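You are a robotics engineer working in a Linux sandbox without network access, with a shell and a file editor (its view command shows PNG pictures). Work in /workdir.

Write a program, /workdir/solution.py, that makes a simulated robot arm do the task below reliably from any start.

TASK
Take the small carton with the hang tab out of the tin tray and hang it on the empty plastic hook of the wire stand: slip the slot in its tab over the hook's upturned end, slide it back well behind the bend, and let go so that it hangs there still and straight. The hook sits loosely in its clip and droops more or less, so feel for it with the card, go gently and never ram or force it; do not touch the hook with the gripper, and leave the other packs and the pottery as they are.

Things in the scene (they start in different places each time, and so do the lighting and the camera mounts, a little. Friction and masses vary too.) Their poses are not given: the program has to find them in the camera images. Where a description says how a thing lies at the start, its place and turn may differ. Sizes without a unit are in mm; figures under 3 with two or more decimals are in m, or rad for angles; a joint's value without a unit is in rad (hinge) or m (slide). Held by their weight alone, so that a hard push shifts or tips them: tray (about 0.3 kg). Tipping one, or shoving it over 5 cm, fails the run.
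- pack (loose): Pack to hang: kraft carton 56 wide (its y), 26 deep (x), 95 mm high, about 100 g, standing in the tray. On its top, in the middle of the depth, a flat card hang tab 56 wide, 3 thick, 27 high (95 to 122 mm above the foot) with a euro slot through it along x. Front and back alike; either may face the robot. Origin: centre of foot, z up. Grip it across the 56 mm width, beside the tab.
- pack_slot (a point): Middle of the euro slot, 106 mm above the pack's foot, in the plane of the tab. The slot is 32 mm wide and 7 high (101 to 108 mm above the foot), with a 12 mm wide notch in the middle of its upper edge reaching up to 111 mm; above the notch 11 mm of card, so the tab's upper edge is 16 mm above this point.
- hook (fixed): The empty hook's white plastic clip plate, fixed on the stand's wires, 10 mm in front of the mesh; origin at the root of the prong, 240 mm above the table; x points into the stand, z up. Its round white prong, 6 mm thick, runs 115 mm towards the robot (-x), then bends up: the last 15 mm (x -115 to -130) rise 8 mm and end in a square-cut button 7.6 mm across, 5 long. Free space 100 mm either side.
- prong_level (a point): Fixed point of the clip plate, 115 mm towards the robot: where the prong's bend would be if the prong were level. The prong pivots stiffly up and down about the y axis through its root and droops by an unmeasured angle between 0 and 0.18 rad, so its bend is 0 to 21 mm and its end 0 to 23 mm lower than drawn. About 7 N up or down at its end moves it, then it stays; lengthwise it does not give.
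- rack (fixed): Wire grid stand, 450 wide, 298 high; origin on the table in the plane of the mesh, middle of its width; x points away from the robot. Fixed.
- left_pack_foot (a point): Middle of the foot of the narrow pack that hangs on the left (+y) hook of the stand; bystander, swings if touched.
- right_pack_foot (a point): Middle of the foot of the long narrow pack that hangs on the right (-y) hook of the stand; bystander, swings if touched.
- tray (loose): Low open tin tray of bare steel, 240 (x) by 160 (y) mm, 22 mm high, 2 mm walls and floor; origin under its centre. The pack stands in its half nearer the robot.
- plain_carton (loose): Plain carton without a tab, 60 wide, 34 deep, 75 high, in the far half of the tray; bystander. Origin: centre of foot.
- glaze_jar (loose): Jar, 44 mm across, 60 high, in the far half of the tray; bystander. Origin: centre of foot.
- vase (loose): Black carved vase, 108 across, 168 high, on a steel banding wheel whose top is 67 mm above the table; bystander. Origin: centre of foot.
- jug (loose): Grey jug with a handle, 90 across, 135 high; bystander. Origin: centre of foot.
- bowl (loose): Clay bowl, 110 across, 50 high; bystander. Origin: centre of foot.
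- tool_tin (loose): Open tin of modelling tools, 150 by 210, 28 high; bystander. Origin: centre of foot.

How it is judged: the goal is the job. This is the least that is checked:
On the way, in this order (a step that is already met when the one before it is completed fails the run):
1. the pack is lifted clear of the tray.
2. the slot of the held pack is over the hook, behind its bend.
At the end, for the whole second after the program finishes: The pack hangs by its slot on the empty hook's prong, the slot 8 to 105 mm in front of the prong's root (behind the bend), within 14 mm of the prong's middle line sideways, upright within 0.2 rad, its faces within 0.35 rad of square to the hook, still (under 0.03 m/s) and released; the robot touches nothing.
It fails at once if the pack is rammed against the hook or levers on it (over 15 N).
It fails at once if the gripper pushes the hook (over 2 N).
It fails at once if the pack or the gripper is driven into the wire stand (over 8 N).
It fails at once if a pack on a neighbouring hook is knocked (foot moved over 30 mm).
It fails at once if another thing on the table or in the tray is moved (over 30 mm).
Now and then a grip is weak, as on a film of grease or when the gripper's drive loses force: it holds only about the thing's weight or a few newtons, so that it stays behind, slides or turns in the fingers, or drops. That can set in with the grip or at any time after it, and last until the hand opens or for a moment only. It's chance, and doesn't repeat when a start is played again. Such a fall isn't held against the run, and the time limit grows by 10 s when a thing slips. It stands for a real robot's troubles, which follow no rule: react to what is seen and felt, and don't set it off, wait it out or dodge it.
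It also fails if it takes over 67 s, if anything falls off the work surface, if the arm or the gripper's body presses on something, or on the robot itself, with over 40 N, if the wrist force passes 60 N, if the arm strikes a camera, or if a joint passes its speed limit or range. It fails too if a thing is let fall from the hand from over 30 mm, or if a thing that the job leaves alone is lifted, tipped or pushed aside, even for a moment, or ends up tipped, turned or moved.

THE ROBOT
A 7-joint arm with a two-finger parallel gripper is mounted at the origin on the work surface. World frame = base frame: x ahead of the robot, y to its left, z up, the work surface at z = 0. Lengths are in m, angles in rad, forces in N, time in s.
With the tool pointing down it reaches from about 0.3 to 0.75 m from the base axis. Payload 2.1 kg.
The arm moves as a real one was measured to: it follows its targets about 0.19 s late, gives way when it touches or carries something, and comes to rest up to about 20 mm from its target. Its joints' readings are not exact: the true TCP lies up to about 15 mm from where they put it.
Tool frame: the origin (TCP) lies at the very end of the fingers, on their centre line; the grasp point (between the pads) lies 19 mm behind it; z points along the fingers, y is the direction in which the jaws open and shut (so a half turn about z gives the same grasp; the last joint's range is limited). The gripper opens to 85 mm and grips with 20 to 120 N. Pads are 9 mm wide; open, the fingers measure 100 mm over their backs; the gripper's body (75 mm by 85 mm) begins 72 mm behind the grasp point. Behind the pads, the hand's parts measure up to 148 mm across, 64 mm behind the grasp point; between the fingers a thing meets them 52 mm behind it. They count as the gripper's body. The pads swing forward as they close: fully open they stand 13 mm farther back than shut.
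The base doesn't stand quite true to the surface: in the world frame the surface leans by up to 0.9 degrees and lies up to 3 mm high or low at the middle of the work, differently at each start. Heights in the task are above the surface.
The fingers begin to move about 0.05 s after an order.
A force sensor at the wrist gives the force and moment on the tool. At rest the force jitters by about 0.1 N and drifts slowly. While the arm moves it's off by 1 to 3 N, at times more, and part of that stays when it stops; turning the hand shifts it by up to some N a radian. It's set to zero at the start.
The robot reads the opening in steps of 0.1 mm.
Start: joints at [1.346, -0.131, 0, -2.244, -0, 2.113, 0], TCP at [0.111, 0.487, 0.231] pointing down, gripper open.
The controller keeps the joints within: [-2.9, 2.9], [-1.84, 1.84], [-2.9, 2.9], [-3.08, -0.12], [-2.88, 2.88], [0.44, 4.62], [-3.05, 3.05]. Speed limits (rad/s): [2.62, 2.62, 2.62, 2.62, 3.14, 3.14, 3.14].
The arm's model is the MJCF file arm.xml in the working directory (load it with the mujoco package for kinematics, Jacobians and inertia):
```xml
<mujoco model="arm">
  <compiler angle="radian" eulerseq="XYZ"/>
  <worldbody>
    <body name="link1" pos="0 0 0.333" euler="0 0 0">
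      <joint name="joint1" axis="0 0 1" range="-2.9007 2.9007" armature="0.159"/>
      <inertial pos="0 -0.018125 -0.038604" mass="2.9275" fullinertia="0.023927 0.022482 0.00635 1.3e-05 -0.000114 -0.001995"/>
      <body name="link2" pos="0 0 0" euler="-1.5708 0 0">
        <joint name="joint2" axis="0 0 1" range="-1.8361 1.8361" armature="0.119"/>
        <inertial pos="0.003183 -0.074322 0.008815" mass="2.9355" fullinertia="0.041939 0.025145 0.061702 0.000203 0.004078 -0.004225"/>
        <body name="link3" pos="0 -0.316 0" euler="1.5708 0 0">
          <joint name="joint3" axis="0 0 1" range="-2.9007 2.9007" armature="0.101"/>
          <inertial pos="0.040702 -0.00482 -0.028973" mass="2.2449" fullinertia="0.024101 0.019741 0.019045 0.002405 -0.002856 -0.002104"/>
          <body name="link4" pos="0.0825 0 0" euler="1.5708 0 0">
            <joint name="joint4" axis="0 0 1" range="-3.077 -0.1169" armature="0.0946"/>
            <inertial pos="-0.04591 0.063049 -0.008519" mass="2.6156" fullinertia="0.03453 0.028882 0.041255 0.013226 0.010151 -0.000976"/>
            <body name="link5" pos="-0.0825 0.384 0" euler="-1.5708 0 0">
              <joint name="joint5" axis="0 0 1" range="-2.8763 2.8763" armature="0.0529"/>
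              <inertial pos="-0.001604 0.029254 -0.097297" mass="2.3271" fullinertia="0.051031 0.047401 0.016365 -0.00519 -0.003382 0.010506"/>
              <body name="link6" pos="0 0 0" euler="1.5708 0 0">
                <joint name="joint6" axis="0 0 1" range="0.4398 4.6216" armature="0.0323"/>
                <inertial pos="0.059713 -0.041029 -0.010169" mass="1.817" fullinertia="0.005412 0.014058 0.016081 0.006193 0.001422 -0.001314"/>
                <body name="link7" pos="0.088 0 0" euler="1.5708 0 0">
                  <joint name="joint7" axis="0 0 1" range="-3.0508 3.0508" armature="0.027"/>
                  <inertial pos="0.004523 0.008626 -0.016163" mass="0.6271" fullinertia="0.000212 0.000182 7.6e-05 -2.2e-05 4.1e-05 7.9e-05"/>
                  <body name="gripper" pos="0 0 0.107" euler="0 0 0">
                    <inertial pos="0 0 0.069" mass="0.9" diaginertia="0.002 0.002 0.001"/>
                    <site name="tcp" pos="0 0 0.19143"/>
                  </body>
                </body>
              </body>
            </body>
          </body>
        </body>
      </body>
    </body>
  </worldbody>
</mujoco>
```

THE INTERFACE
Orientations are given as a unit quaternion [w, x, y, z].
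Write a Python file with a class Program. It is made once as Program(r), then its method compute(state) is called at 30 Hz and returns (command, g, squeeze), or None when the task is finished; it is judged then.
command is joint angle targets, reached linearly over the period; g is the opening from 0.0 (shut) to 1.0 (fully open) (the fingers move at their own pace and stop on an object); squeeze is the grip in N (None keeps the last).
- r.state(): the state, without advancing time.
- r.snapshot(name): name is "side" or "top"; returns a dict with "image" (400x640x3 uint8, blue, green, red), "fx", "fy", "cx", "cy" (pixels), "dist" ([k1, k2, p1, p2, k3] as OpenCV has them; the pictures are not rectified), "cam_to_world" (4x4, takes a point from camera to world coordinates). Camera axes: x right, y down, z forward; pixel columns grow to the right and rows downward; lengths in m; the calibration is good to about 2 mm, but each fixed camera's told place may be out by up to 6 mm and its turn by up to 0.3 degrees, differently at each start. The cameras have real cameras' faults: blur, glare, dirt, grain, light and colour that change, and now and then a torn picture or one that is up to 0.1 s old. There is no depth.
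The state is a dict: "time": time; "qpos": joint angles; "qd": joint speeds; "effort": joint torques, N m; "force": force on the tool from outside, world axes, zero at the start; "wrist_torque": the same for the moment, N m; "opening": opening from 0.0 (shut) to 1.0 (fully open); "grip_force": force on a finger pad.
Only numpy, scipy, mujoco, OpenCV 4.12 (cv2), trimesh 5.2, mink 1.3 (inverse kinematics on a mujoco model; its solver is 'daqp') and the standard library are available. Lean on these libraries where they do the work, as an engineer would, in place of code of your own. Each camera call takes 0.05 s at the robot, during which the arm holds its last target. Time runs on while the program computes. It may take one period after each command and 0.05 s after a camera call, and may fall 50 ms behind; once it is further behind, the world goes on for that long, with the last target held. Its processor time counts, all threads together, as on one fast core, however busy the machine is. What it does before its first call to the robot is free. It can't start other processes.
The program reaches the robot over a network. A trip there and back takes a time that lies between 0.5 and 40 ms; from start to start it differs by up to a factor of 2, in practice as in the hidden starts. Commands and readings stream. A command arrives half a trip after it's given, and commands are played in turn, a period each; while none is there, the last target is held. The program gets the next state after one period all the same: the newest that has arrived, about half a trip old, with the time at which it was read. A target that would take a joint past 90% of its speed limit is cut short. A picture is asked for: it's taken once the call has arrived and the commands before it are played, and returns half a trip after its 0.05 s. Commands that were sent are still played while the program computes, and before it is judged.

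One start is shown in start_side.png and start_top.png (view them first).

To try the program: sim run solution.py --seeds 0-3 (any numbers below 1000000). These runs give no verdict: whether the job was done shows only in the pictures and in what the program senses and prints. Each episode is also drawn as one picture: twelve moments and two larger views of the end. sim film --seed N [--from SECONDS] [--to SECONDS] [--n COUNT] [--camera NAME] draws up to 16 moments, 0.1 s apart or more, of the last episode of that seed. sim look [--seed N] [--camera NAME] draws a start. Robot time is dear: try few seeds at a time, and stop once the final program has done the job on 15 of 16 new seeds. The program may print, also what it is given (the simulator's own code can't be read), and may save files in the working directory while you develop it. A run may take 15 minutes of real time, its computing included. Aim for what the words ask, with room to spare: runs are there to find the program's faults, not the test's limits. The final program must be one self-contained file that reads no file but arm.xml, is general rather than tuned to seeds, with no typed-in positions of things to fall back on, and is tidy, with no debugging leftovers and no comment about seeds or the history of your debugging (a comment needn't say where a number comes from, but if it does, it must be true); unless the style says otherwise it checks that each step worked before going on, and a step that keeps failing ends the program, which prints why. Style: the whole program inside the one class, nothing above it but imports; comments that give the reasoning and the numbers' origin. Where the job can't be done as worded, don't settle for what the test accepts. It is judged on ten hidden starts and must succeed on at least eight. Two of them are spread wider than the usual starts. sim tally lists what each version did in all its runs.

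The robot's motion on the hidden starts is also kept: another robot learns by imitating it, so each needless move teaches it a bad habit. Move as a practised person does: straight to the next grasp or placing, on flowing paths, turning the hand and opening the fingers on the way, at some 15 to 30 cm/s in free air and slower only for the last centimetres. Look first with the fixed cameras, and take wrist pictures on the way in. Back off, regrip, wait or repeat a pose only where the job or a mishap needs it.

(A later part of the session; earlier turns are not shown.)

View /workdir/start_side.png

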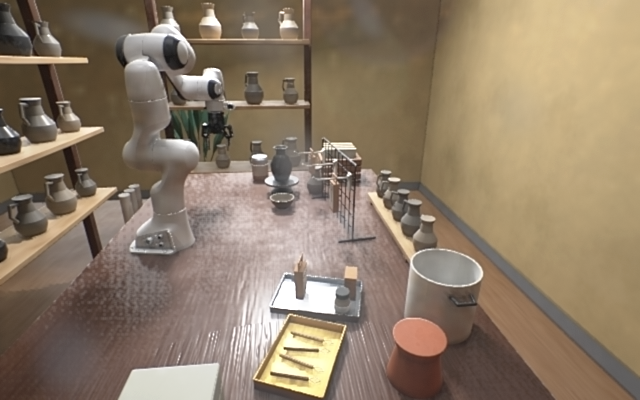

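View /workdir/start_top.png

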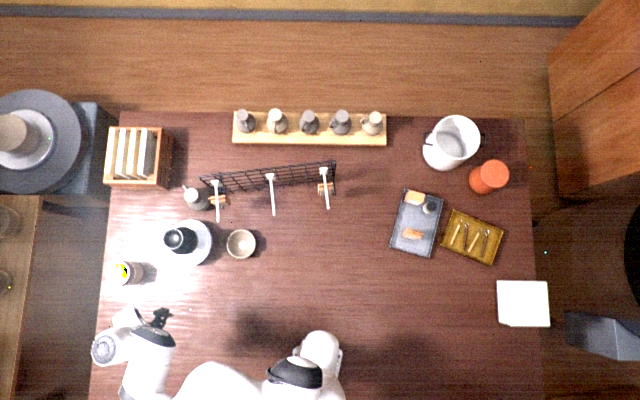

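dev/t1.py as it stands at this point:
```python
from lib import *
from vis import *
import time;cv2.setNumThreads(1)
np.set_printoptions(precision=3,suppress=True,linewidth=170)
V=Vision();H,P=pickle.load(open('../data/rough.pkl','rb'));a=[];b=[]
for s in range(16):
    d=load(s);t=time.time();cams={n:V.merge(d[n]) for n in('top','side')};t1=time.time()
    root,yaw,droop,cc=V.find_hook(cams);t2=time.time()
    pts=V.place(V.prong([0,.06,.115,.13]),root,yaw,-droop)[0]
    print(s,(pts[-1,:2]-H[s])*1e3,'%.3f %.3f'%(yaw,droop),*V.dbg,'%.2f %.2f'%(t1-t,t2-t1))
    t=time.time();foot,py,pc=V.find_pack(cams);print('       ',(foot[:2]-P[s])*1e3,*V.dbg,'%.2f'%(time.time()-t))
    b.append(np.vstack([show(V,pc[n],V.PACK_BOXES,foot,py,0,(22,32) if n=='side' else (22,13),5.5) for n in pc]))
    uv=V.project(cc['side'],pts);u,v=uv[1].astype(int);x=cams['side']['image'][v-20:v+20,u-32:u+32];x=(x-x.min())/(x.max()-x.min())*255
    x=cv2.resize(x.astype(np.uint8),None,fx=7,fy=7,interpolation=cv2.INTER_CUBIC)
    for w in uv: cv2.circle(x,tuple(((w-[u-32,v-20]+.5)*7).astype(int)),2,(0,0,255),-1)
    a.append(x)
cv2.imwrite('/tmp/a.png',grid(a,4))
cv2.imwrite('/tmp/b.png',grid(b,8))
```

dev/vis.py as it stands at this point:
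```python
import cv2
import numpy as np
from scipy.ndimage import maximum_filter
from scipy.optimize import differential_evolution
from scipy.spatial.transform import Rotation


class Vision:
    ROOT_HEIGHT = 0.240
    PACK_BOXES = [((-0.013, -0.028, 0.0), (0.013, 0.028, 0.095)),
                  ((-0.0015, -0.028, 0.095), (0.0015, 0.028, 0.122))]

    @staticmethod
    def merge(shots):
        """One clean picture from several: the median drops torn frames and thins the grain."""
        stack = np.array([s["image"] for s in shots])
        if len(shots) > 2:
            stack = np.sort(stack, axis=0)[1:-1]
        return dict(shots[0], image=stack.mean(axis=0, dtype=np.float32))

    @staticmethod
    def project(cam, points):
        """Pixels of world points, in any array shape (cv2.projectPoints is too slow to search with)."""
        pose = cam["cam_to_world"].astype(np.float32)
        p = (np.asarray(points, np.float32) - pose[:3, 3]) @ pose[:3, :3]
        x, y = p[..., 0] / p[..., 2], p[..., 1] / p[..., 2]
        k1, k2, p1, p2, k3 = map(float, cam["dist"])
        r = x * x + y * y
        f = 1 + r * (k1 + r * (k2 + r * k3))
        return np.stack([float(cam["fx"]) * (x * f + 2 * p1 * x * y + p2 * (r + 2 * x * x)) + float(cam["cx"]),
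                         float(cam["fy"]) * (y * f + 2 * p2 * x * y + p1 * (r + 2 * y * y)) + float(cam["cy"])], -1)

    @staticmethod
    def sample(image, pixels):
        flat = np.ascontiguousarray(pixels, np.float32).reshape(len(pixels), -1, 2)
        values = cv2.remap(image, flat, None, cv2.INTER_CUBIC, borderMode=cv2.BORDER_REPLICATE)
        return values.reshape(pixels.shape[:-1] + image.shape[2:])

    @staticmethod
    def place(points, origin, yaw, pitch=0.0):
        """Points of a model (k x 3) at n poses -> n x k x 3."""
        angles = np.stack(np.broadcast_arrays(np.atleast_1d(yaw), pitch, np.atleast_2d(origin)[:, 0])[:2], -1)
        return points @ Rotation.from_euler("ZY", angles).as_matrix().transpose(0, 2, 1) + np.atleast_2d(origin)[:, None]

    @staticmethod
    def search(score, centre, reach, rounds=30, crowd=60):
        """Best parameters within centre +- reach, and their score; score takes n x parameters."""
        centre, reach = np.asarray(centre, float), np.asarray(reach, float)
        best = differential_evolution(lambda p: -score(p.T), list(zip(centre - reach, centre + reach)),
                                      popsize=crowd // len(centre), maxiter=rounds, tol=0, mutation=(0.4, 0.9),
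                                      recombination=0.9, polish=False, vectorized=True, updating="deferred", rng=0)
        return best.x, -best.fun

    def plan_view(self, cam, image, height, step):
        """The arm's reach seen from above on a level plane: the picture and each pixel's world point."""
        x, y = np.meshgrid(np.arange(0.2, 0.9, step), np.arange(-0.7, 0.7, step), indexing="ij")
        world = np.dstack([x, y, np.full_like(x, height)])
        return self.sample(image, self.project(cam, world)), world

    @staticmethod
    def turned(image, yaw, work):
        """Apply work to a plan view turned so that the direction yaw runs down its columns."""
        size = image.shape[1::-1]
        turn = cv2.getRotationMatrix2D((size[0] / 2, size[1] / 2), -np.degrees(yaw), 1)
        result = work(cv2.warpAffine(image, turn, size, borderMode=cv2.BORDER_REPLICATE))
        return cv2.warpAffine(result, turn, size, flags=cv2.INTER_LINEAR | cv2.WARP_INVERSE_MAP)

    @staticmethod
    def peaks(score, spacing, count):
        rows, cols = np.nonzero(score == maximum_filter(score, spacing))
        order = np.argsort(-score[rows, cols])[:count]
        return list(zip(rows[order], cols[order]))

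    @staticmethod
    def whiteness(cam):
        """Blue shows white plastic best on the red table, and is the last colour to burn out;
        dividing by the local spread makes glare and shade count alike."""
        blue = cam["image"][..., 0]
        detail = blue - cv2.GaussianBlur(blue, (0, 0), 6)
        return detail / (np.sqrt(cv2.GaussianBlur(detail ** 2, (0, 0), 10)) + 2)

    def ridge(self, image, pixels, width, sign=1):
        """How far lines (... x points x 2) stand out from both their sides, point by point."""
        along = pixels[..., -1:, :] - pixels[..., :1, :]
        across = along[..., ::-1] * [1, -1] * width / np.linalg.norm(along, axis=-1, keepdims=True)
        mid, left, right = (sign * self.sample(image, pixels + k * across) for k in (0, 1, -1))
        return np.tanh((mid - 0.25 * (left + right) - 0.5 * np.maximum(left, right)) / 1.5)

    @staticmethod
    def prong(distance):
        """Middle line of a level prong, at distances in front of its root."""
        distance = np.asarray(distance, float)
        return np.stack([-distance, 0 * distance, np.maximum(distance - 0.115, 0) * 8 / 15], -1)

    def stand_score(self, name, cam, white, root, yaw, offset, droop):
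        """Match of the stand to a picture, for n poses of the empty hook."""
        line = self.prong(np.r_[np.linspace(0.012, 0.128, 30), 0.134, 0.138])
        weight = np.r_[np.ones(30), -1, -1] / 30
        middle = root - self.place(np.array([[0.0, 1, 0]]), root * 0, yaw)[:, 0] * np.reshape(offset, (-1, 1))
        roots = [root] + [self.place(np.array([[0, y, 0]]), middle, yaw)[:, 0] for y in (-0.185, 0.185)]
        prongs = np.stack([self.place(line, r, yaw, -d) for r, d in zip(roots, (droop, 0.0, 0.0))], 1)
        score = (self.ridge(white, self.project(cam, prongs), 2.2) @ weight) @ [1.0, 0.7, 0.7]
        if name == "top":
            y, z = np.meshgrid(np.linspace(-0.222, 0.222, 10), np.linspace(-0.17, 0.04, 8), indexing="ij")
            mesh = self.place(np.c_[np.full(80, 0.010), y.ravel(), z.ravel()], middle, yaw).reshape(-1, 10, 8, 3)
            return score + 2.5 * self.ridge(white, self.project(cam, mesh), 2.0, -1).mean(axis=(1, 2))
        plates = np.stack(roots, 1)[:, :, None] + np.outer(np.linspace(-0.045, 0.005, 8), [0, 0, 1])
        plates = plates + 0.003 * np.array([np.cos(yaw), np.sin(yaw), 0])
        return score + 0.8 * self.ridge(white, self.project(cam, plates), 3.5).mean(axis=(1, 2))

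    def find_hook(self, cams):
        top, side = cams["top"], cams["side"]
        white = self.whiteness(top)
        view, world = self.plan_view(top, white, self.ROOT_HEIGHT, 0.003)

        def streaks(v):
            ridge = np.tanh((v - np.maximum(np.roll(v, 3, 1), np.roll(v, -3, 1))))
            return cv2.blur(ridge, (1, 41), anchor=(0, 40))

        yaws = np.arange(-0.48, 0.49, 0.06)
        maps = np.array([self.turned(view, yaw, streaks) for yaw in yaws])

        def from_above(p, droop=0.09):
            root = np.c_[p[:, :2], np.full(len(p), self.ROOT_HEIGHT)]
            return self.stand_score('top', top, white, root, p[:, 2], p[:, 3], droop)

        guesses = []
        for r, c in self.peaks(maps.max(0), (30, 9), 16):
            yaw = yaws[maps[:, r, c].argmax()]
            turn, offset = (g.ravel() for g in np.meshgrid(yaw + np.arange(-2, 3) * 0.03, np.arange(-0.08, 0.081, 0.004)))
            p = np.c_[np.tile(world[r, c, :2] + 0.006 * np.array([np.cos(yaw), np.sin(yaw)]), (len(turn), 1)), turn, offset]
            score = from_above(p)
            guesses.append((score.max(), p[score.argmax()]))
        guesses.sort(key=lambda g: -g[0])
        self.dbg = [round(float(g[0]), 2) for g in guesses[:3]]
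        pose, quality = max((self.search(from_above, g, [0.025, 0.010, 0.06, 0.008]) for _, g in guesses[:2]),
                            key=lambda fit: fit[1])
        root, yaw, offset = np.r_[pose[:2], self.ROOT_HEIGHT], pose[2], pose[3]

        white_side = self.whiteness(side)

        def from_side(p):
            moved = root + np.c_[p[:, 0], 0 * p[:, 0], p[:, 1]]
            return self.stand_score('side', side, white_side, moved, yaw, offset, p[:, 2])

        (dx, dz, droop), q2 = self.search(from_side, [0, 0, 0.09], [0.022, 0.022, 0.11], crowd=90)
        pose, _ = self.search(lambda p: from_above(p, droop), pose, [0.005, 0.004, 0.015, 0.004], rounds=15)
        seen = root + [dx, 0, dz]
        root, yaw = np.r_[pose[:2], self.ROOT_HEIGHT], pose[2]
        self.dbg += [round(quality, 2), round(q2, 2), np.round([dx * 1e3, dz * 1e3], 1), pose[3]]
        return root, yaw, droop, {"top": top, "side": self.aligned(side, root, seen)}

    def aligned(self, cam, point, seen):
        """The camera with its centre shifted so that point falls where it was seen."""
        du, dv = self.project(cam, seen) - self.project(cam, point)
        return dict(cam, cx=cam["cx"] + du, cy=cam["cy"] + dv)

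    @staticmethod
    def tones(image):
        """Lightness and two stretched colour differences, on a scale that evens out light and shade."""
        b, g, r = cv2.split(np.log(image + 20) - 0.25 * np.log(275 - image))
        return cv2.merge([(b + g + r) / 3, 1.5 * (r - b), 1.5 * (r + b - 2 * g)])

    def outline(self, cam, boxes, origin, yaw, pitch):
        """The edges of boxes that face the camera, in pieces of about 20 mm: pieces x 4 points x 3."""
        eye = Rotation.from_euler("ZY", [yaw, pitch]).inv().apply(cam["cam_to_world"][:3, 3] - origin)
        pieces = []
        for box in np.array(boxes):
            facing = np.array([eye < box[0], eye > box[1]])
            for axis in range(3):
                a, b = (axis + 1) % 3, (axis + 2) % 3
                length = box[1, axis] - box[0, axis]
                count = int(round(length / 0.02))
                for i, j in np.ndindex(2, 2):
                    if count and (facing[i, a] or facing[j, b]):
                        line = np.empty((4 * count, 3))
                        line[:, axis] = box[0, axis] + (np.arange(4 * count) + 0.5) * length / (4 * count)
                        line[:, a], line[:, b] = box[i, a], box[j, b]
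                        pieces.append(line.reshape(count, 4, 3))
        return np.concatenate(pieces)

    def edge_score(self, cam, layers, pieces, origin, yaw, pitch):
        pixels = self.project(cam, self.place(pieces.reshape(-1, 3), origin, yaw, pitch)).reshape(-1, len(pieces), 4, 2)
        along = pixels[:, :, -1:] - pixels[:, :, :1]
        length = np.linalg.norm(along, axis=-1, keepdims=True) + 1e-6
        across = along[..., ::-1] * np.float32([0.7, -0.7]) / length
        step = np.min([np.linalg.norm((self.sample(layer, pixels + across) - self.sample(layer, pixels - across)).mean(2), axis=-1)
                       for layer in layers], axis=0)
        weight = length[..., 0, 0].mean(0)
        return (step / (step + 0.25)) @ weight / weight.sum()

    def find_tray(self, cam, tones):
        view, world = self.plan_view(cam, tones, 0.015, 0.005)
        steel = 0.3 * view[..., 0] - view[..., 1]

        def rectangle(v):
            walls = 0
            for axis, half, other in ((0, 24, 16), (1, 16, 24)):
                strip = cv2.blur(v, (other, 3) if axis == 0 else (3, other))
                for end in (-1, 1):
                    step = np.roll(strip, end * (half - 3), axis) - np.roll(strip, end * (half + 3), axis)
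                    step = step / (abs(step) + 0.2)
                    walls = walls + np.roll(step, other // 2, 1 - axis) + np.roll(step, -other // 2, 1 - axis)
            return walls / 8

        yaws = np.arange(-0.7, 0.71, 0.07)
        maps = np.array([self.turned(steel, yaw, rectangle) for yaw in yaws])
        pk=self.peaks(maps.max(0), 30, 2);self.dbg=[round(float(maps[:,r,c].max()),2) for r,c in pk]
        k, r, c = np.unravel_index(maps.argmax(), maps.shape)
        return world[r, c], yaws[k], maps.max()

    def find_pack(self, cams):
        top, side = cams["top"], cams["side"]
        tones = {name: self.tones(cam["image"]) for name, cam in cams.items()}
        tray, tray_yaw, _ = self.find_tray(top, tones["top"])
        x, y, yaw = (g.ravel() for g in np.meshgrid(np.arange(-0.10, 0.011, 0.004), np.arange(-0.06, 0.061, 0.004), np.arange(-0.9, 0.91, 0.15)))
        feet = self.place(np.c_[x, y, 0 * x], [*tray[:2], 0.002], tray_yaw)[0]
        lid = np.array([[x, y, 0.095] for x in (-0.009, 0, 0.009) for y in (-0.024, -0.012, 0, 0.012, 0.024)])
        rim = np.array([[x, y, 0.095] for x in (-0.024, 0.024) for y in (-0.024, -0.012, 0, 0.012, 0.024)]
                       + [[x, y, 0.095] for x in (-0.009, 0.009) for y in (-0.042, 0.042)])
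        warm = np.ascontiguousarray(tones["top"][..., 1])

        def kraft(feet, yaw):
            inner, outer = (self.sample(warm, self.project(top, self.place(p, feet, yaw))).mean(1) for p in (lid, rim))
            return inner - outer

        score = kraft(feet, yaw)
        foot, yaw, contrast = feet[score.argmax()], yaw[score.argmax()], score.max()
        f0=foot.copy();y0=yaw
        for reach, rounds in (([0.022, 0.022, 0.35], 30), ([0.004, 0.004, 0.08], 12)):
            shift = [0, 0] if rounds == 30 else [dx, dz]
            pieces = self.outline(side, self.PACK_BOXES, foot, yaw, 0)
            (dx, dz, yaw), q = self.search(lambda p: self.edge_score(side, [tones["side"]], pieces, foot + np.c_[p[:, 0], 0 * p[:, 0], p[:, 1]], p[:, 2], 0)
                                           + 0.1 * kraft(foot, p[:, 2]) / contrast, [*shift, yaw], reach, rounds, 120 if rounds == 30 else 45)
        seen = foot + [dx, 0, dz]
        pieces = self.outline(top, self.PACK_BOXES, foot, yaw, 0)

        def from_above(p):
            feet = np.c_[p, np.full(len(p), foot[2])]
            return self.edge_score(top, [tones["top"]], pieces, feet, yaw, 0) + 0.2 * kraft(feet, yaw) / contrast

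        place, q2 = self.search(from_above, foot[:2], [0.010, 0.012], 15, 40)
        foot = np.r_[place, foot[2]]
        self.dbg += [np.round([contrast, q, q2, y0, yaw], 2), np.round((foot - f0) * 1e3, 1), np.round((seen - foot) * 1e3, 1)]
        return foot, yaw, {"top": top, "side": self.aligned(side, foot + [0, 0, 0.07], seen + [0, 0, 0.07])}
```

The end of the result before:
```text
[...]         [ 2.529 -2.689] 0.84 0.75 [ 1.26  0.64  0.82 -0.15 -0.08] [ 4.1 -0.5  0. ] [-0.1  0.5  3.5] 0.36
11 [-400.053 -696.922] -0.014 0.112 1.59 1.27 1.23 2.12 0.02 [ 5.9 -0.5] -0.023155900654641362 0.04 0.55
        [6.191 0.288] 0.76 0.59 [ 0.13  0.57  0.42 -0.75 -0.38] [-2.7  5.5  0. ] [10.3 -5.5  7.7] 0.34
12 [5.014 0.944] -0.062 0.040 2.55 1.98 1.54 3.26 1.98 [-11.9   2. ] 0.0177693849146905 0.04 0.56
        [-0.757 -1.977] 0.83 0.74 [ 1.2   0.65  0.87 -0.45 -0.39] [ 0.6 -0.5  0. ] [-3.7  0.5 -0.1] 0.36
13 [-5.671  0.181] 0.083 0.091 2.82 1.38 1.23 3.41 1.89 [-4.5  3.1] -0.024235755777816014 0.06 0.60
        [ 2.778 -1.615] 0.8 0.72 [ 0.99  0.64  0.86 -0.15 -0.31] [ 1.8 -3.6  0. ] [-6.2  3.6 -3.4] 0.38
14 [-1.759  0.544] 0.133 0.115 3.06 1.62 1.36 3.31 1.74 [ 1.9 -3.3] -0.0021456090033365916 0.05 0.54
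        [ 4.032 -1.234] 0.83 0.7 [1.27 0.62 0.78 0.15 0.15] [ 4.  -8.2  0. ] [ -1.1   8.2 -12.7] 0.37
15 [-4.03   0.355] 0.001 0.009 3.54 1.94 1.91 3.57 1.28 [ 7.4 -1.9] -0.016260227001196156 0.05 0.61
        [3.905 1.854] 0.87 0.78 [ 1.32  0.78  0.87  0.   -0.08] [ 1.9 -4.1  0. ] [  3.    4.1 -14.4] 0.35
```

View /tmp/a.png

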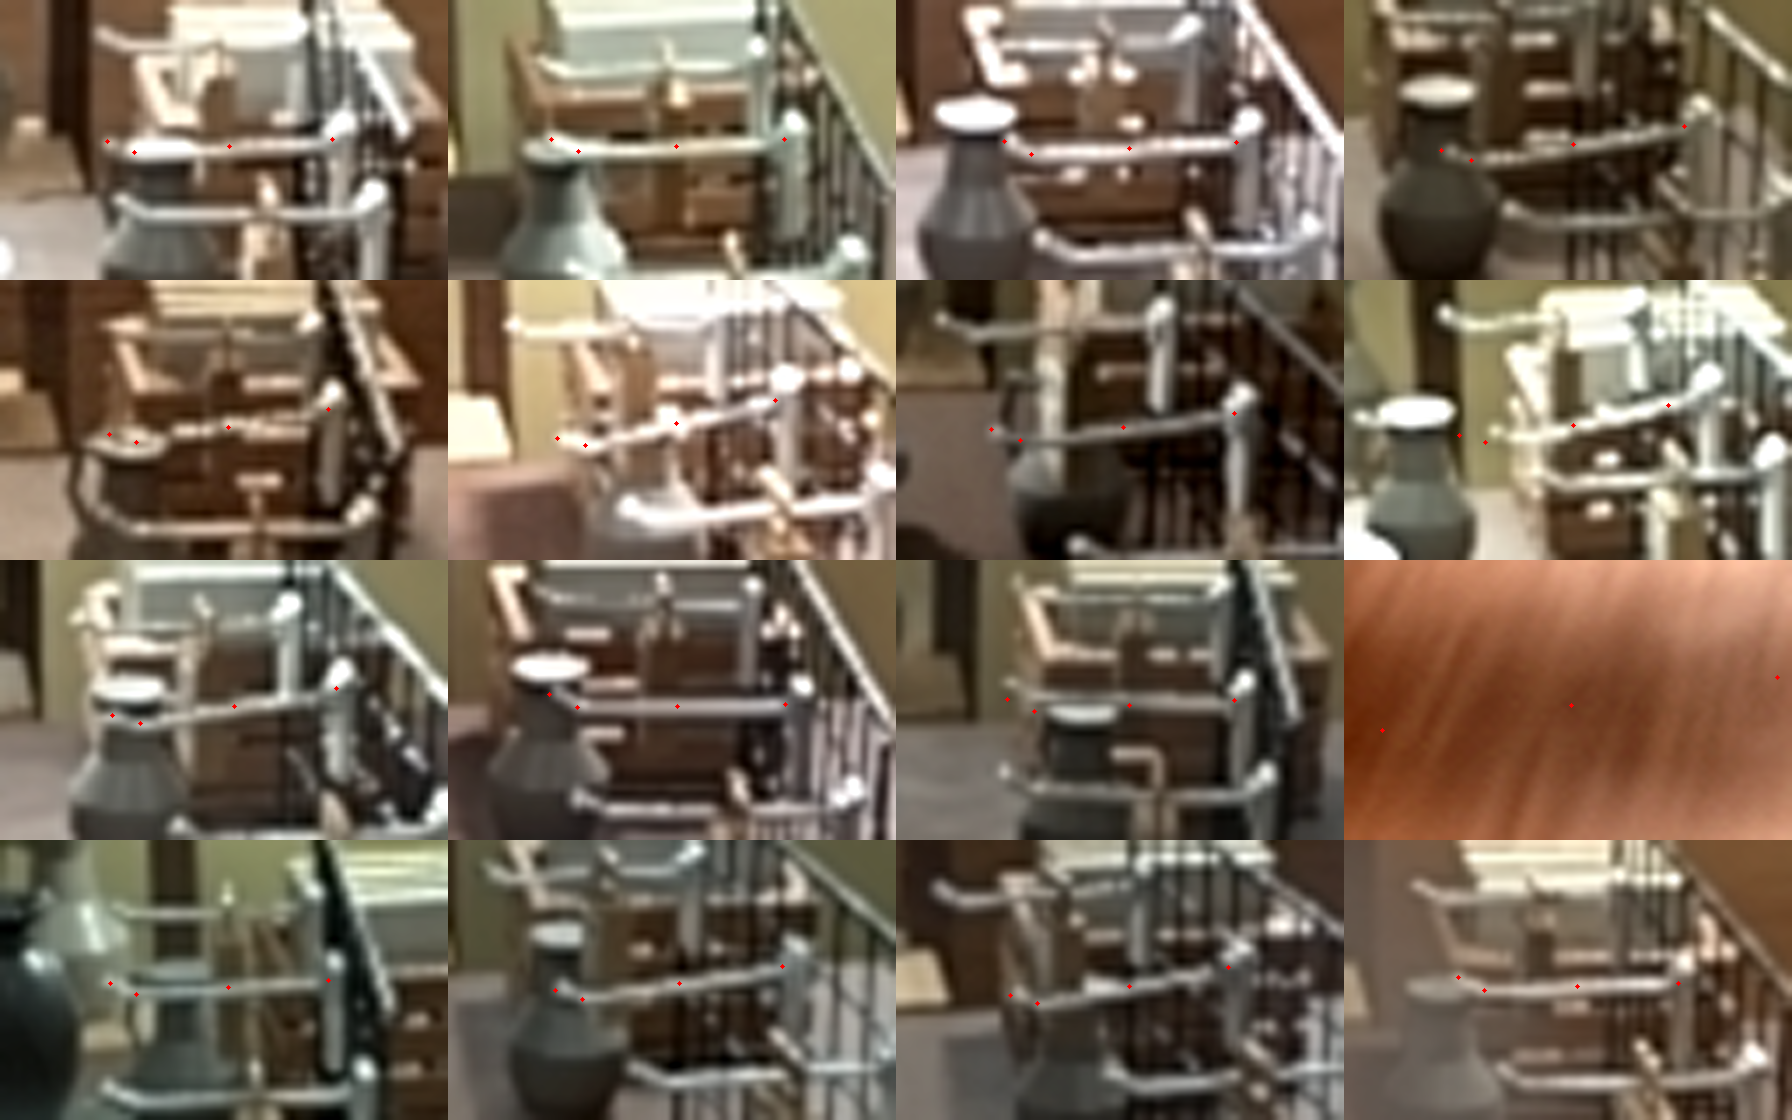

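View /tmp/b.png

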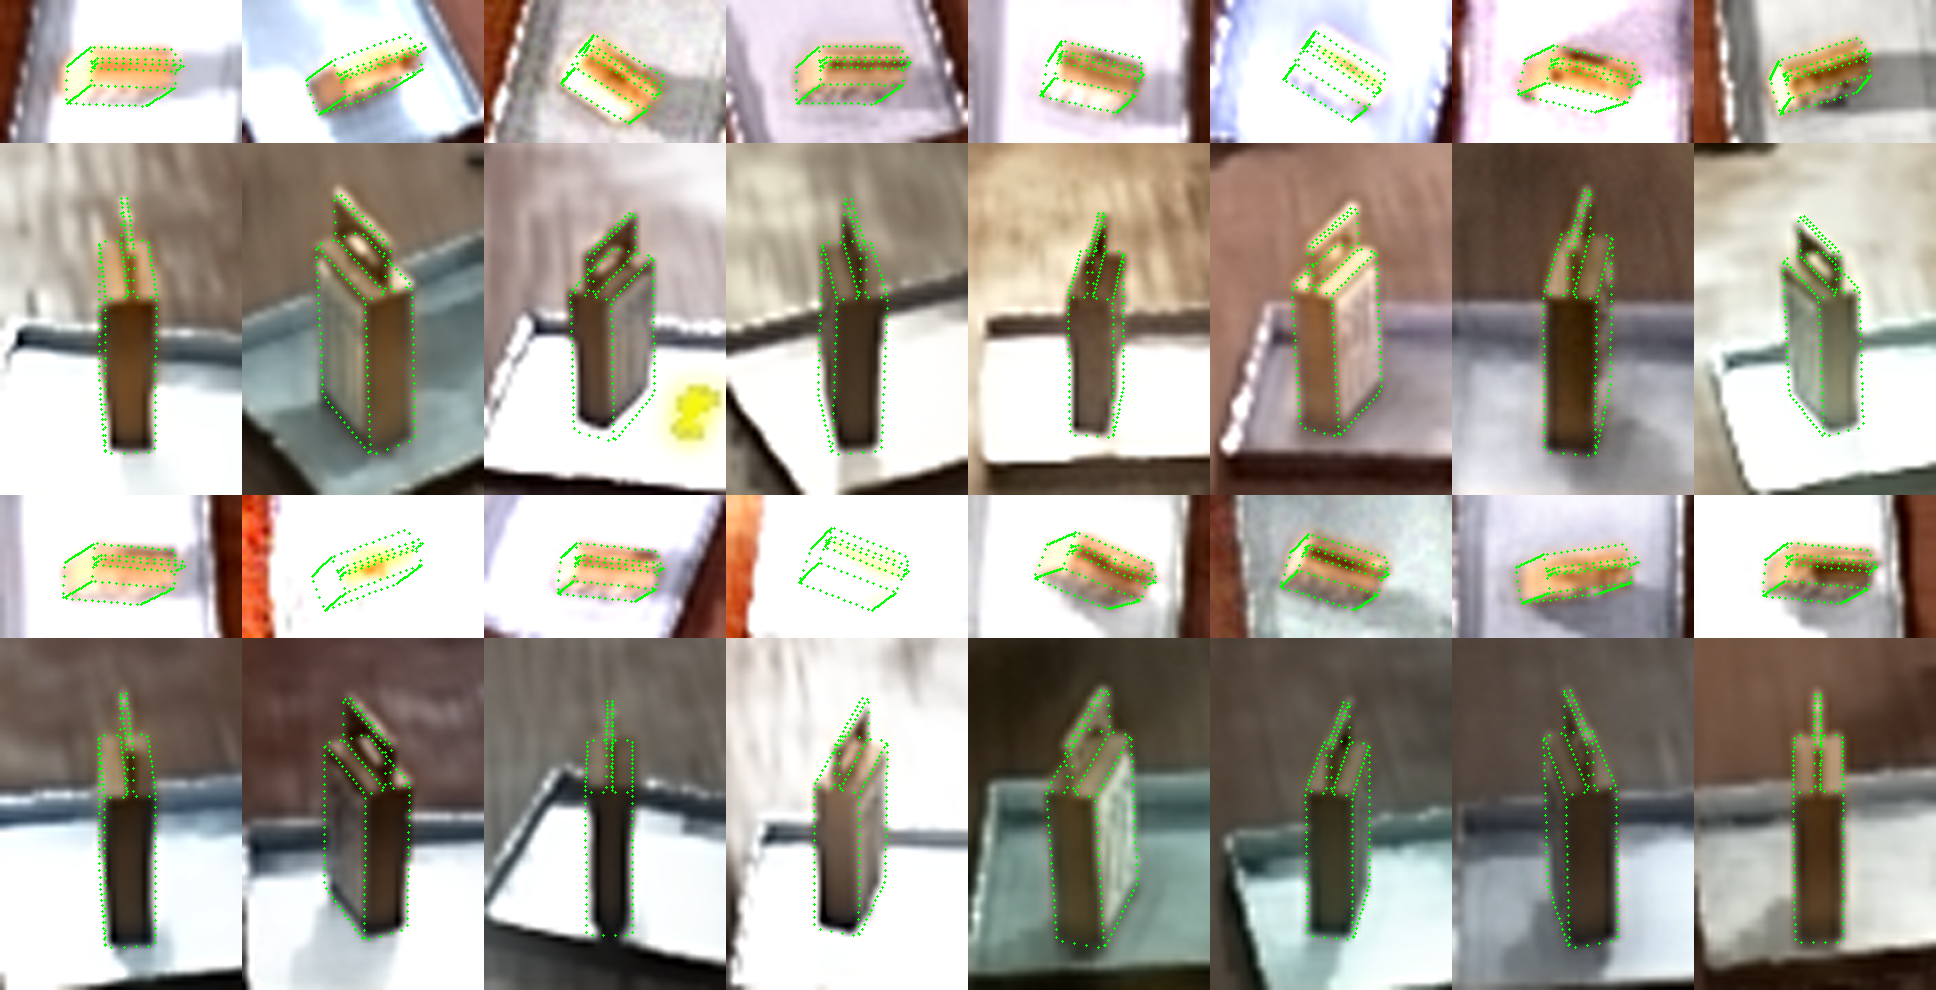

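```bash
cd /workdir/dev; python - <<'E'
s=open('vis.py').read()
a=s.index("    def find_hook");b=s.index("    def aligned")
s=s[:a]+'''    def find_hook(self, cams):
        white = {name: self.whiteness(cam) for name, cam in cams.items()}
        view, world = self.plan_view(cams["top"], white["top"], self.ROOT_HEIGHT, 0.003)

        def three_prongs(v):
            ridge = np.tanh(v - np.maximum(np.roll(v, 3, 1), np.roll(v, -3, 1)))
            prong = cv2.dilate(cv2.blur(ridge, (1, 41), anchor=(0, 40)), np.ones((1, 2)))
            mesh = cv2.blur(np.tanh(np.maximum(cv2.morphologyEx(v, cv2.MORPH_CLOSE, np.ones((1, 5))) - v, 0)), (100, 14), anchor=(50, 10))
            return 0.7 * (np.roll(prong, 62, 1) + np.roll(prong, -61, 1)) + cv2.dilate(prong, np.ones((1, 51))) + mesh

        yaws = np.arange(-0.48, 0.49, 0.04)
        maps = np.array([self.turned(view, yaw, three_prongs) for yaw in yaws])

        def from_above(p, droop=0.09):
            root = np.c_[p[:, :2], np.full(len(p), self.ROOT_HEIGHT)]
            return self.stand_score("top", cams["top"], white["top"], root, p[:, 2], p[:, 3], droop)

        guesses = []
        back, offset = (g.ravel() for g in np.meshgrid(np.arange(-0.016, 0.025, 0.008), np.arange(-0.078, 0.079, 0.003)))
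        for r, c in self.peaks(maps.max(0), (30, 9), 14):
            yaw = yaws[maps[:, r, c].argmax()]
            p = np.c_[self.place(np.c_[back, offset, 0 * back], world[r, c], yaw)[0, :, :2], np.full(len(back), yaw), offset]
            score = from_above(p)
            guesses.append((score.max(), p[score.argmax()]))
        self.dbg = [int(np.argmax([g[0] for g in guesses]))]
        guesses.sort(key=lambda g: -g[0])
        fits = []
        for _, guess in guesses[:5]:
            pose, above = self.search(from_above, guess, [0.015, 0.006, 0.04, 0.006], 18, 48)
            root, yaw, offset = np.r_[pose[:2], self.ROOT_HEIGHT], pose[2], pose[3]

            def from_side(p):
                moved = root + np.c_[p[:, 0], 0 * p[:, 0], p[:, 1]]
                return self.stand_score("side", cams["side"], white["side"], moved, yaw, offset, p[:, 2])

            (dx, dz, droop), beside = self.search(from_side, [0, 0, 0.09], [0.024, 0.022, 0.10], 25, 120)
            fits.append((above + beside, pose, root + [dx, 0, dz], droop))
            self.dbg += ['%.2f+%.2f'%(above,beside)]
            if above > 1.5 and beside > 1.2:
                break
        quality, pose, seen, droop = max(fits, key=lambda fit: fit[0])
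        pose, _ = self.search(lambda p: from_above(p, droop), pose, [0.005, 0.003, 0.015, 0.003], 15, 48)
        root, yaw = np.r_[pose[:2], self.ROOT_HEIGHT], pose[2]
        self.dbg += [np.round((seen-root)*1e3, 1), round(pose[3],3)]
        return root, yaw, droop, {"top": cams["top"], "side": self.aligned(cams["side"], root, seen)}

'''+s[b:]
s=s.replace("self.project(cam, prongs), 2.2)","self.project(cam, prongs), 2.2 if name == 'top' else 1.6)")
s=s.replace("return np.tanh((mid - 0.25 * (left + right) - 0.5 * np.maximum(left, right)) / 1.5)","return np.maximum(np.tanh(mid - 0.25 * (left + right) - 0.5 * np.maximum(left, right)), -0.3)")
s=s.replace("([0.022, 0.022, 0.35], 30)","([0.024, 0.032, 0.4], 30)")
open('vis.py','w').write(s)
E
OMP_NUM_THREADS=1 python t1.py | grep -v '^  '
```

View /tmp/a.png

```text
0 [-1.013  4.749] -0.081 0.066 0 2.76+1.78 [-3.3  0.3  5.3] -0.046 0.05 0.49
1 [-3.278  4.793] -0.102 0.014 0 3.49+2.48 [16.9  0.6 -7.4] 0.026 0.06 0.42
2 [-3.045  3.188] -0.046 0.046 5 1.80+0.24 1.66+1.05 1.59+0.28 3.02+1.99 [-1.1 -0.2  4.7] -0.014 0.05 1.10
3 [1.183 0.198] 0.050 0.141 0 3.18+1.88 [ 0.4 -0.5 -2.5] -0.048 0.06 0.56
4 [2.7   5.828] -0.117 0.184 0 2.95+1.95 [ 5.9 -1.1  5.7] 0.022 0.05 0.48
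5 [1.212 2.356] 0.028 0.160 9 2.44+1.17 1.91+0.91 3.44+1.59 [ 1.1 -0.4  6.4] 0.005 0.05 0.81
6 [ 0.832 -0.351] 0.096 0.092 0 2.43+2.31 [4.3 0.1 7.2] 0.014 0.06 0.43
7 [9.924 3.117] 0.054 0.166 2 2.08+0.76 1.65+1.03 2.73+1.97 [-11.3  -0.4   8. ] -0.029 0.04 0.83
8 [-3.173  2.136] 0.002 0.141 1 1.75+1.09 2.84+2.16 [ 9.   2.4 -2.4] 0.042 0.07 0.67
9 [-3.616  0.346] -0.065 0.022 12 2.27+1.14 1.74+1.27 [ -5.9   0.7 -15.1] -0.068 0.05 0.64
10 [-1.393  0.989] -0.122 0.101 0 2.59+1.75 [-2.1  0.4 11.3] -0.026 0.05 0.50
11 [ -63.762 -429.112] -0.140 -0.010 2 1.38+0.28 1.24+0.52 1.53+0.18 0.98+0.40 1.13+0.55 [14.5 -1.1  0.8] 0.05 0.04 1.22
12 [4.797 0.913] -0.061 0.043 0 3.75+2.30 [-12.    0.1   2.5] 0.018 0.05 0.49
13 [-5.691  0.131] 0.082 0.091 0 3.87+2.13 [-4.5  0.4  3.2] -0.024 0.05 0.54
14 [-1.97   0.747] 0.133 0.105 0 3.85+1.89 [ 1.1 -1.1 -3.8] -0.002 0.05 0.52
15 [-3.877  0.206] 0.008 -0.004 10 2.62+1.63 [ 5.   0.9 -3.6] -0.064 0.05 0.56
```

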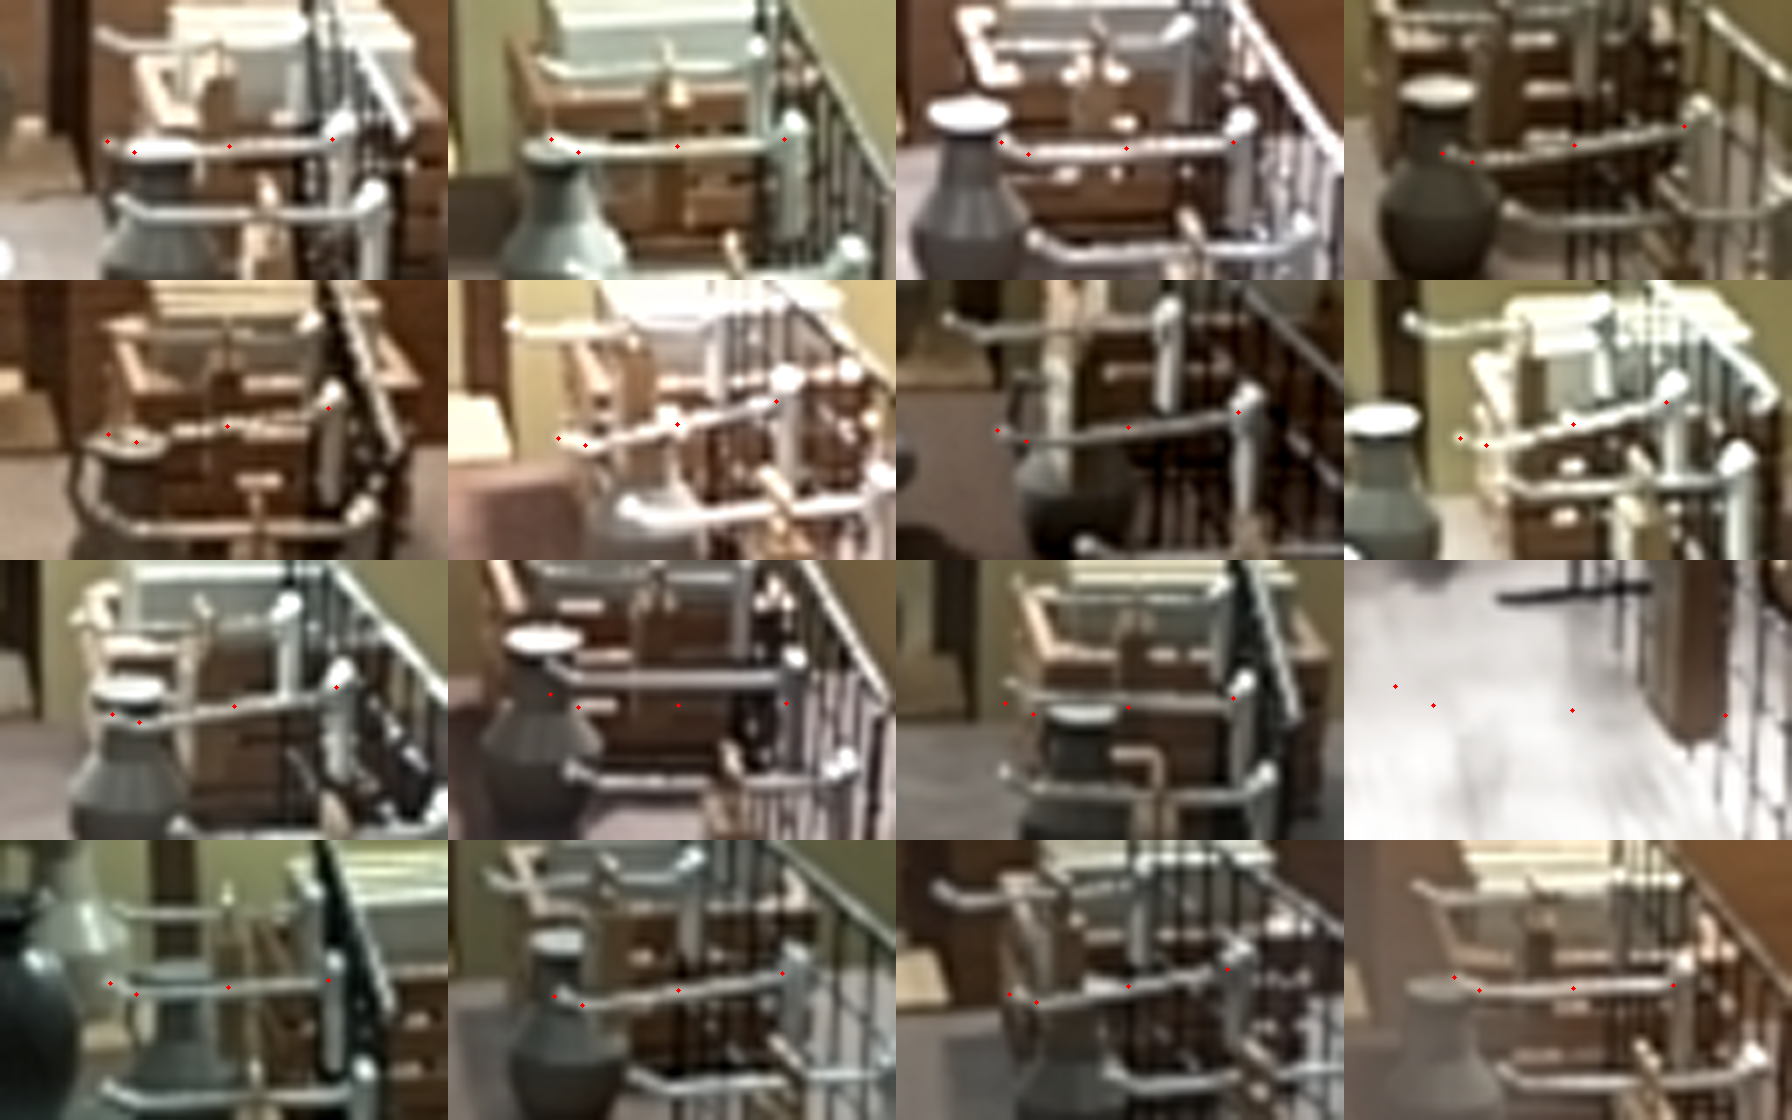

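```bash
cd /workdir/dev; python - <<'E'
s=open('vis.py').read()
a=s.index("    def find_hook");b=s.index("    def aligned")
s=s[:a]+'''    def find_stand(self, cam, white):
        """Rough x, y, yaw of the empty hook's root and its offset from the stand's middle."""
        step = 0.002
        bright, dark = (np.tanh(np.maximum(v - 0.5 * (np.roll(v, 2, 1) + np.roll(v, -2, 1)), -0.3)) for v in (white, -white))
        prongs, world = self.plan_view(cam, bright, self.ROOT_HEIGHT, step)
        wires = np.mean([cv2.resize(self.plan_view(cam, dark, z, 2 * step)[0], prongs.shape[::-1]) for z in np.linspace(0.08, 0.28, 6)], 0)
        best = (-np.inf,)
        size = prongs.shape[::-1]
        for yaw in np.arange(-0.48, 0.49, 0.04):
            turn = cv2.getRotationMatrix2D((size[0] / 2, size[1] / 2), -np.degrees(yaw), 1)
            prong = cv2.blur(cv2.warpAffine(prongs, turn, size), (1, 62), anchor=(0, 61))
            wire = cv2.warpAffine(wires, turn, size)
            score = 0.7 * (np.roll(prong, 93, 1) + np.roll(prong, -92, 1)) + cv2.dilate(prong, np.ones((1, 81)))
            score += 0.3 * np.roll(sum(np.roll(wire, round(y / step), 1) for y in np.linspace(-0.222, 0.222, 10)), -5, 0)
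            r, c = np.unravel_index(score.argmax(), score.shape)
            if score[r, c] > best[0]:
                offset = np.roll(prong[r], 40 - c)[:81].argmax() - 40
                col, row = cv2.invertAffineTransform(turn) @ [c + offset, r, 1]
                best = (score[r, c], *(world[0, 0, :2] + step * np.array([row, col])), yaw, offset * step)
        self.dbg=[round(float(best[0]),2)]
        return best[1:]

    def find_hook(self, cams):
        white = {name: self.whiteness(cam) for name, cam in cams.items()}

        def from_above(p, droop=0.09):
            root = np.c_[p[:, :2], np.full(len(p), self.ROOT_HEIGHT)]
            return self.stand_score("top", cams["top"], white["top"], root, p[:, 2], p[:, 3], droop)

        pose, above = self.search(from_above, self.find_stand(cams["top"], white["top"]), [0.018, 0.006, 0.04, 0.006], 25)
        root, yaw, offset = np.r_[pose[:2], self.ROOT_HEIGHT], pose[2], pose[3]

        def from_side(p):
            moved = root + np.c_[p[:, 0], 0 * p[:, 0], p[:, 1]]
            return self.stand_score("side", cams["side"], white["side"], moved, yaw, offset, p[:, 2])

        (dx, dz, droop), beside = self.search(from_side, [0, 0, 0.09], [0.026, 0.022, 0.10], 25, 120)
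        self.curve=from_side(np.array([[dx,dz,d] for d in np.arange(0,.19,.015)]))
        seen = root + [dx, 0, dz]
        pose, _ = self.search(lambda p: from_above(p, droop), pose, [0.005, 0.003, 0.015, 0.003], 15, 48)
        root, yaw = np.r_[pose[:2], self.ROOT_HEIGHT], pose[2]
        self.dbg += ['%.2f+%.2f'%(above,beside),np.round((seen-root)*1e3, 1), round(pose[3],3),np.round(self.curve-beside,1)]
        return root, yaw, droop, {"top": cams["top"], "side": self.aligned(cams["side"], root, seen)}

'''+s[b:]
s=s.replace('''blue = cam["image"][..., 0]
''','''blue = cam["image"][..., 0]
        blue = blue - 30 * np.log(260 - blue)
''')
open('vis.py','w').write(s)
E
OMP_NUM_THREADS=1 python t1.py | grep -v '^  '
```

View /tmp/a.png

```text
0 [-0.704  4.811] -0.080 0.065 2.95 2.79+1.76 [-3.5  0.1  5.1] -0.046 [-0.9 -0.5 -0.3 -0.1 -0.  -0.  -0.3 -0.5 -0.5 -0.7 -0.8 -0.9 -0.9] 0.06 0.60
1 [-3.233  4.57 ] -0.101 0.017 3.48 3.51+2.55 [16.4  0.8 -7.3] 0.026 [-0.  -0.  -0.  -0.3 -0.5 -0.7 -0.8 -0.9 -1.  -1.  -1.  -1.  -1. ] 0.05 0.54
2 [-2.838  2.979] -0.045 0.046 3.15 2.97+1.97 [-1.6 -0.2  4.8] -0.014 [-0.8 -0.3 -0.  -0.  -0.  -0.3 -0.6 -0.7 -0.9 -1.1 -1.1 -1.  -0.9] 0.06 0.61
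3 [1.11  0.177] 0.050 0.140 3.35 3.10+1.85 [ 0.5  0.1 -2.6] -0.048 [-0.9 -0.7 -0.7 -0.7 -0.7 -0.7 -0.6 -0.4 -0.1 -0.  -0.  -0.1 -0.3] 0.07 0.62
4 [3.23  6.184] -0.114 0.188 3.15 2.96+1.94 [ 5.7 -0.5  5.4] 0.023 [-0.8 -0.7 -0.8 -0.8 -0.8 -0.7 -0.7 -0.6 -0.4 -0.2 -0.1 -0.  -0. ] 0.06 0.63
5 [1.129 2.533] 0.029 0.158 3.5 3.67+1.64 [ 1.3 -0.3  6.6] 0.006 [-0.8 -0.8 -0.8 -0.9 -0.9 -0.9 -0.8 -0.7 -0.4 -0.2 -0.  -0.  -0.1] 0.05 0.65
6 [ 1.026 -0.167] 0.095 0.088 2.59 2.43+2.32 [ 4.6 -0.1  7. ] 0.014 [-0.9 -0.9 -0.8 -0.7 -0.4 -0.1 -0.  -0.1 -0.2 -0.2 -0.3 -0.4 -0.4] 0.06 0.60
7 [1.018 5.028] 0.019 0.172 2.92 2.78+1.96 [-3.2  0.   8.2] -0.028 [-0.9 -0.9 -1.  -1.  -0.9 -0.9 -0.8 -0.7 -0.6 -0.4 -0.2 -0.  -0. ] 0.05 0.59
8 [-3.374  1.985] 0.001 0.141 3.0 2.85+2.09 [ 9.  -0.2 -1.8] 0.042 [-0.8 -0.9 -1.  -1.1 -1.1 -0.9 -0.8 -0.6 -0.3 -0.  -0.  -0.1 -0.3] 0.06 0.61
9 [-5.456  2.431] -0.089 0.009 3.13 3.08+1.96 [-9.4  0.6  0.3] -0.021 [-0.  -0.  -0.1 -0.3 -0.6 -0.7 -0.8 -0.9 -0.9 -0.9 -0.8 -0.8 -0.8] 0.05 0.66
10 [-1.371  0.888] -0.120 0.099 2.69 2.63+1.73 [-2.1 -0.2 11.2] -0.026 [-0.1 -0.1 -0.2 -0.3 -0.3 -0.2 -0.  -0.  -0.1 -0.2 -0.3 -0.4 -0.5] 0.05 0.59
11 [1.644 6.576] 0.084 0.120 2.38 2.50+2.14 [10.1 -0.2  5.7] 0.053 [-1.2 -1.2 -1.2 -1.2 -1.1 -1.  -0.7 -0.2 -0.  -0.  -0.2 -0.4 -0.5] 0.04 0.56
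12 [4.695 0.626] -0.060 0.042 3.76 3.74+2.30 [-12.    1.    2.4] 0.018 [-0.6 -0.4 -0.1 -0.  -0.1 -0.2 -0.4 -0.5 -0.6 -0.8 -0.8 -0.9 -0.9] 0.05 0.60
13 [-5.825 -0.302] 0.084 0.089 3.79 3.78+2.14 [-4.3 -0.3  3.3] -0.024 [-1.2 -1.1 -1.  -0.8 -0.4 -0.1 -0.  -0.1 -0.2 -0.4 -0.5 -0.7 -0.8] 0.06 0.59
14 [-2.078  0.244] 0.133 0.106 3.75 3.86+1.89 [ 1.1  0.  -3.8] -0.002 [-1.  -1.  -0.9 -0.7 -0.5 -0.3 -0.1 -0.  -0.1 -0.2 -0.4 -0.6 -0.7] 0.06 0.62
15 [-3.649 -0.581] 0.003 0.007 4.2 4.01+1.70 [10.2  1.2 -2.5] -0.017 [-0.  -0.  -0.1 -0.4 -0.8 -1.  -1.1 -1.1 -1.1 -1.  -1.  -1.  -1. ] 0.05 0.60
```

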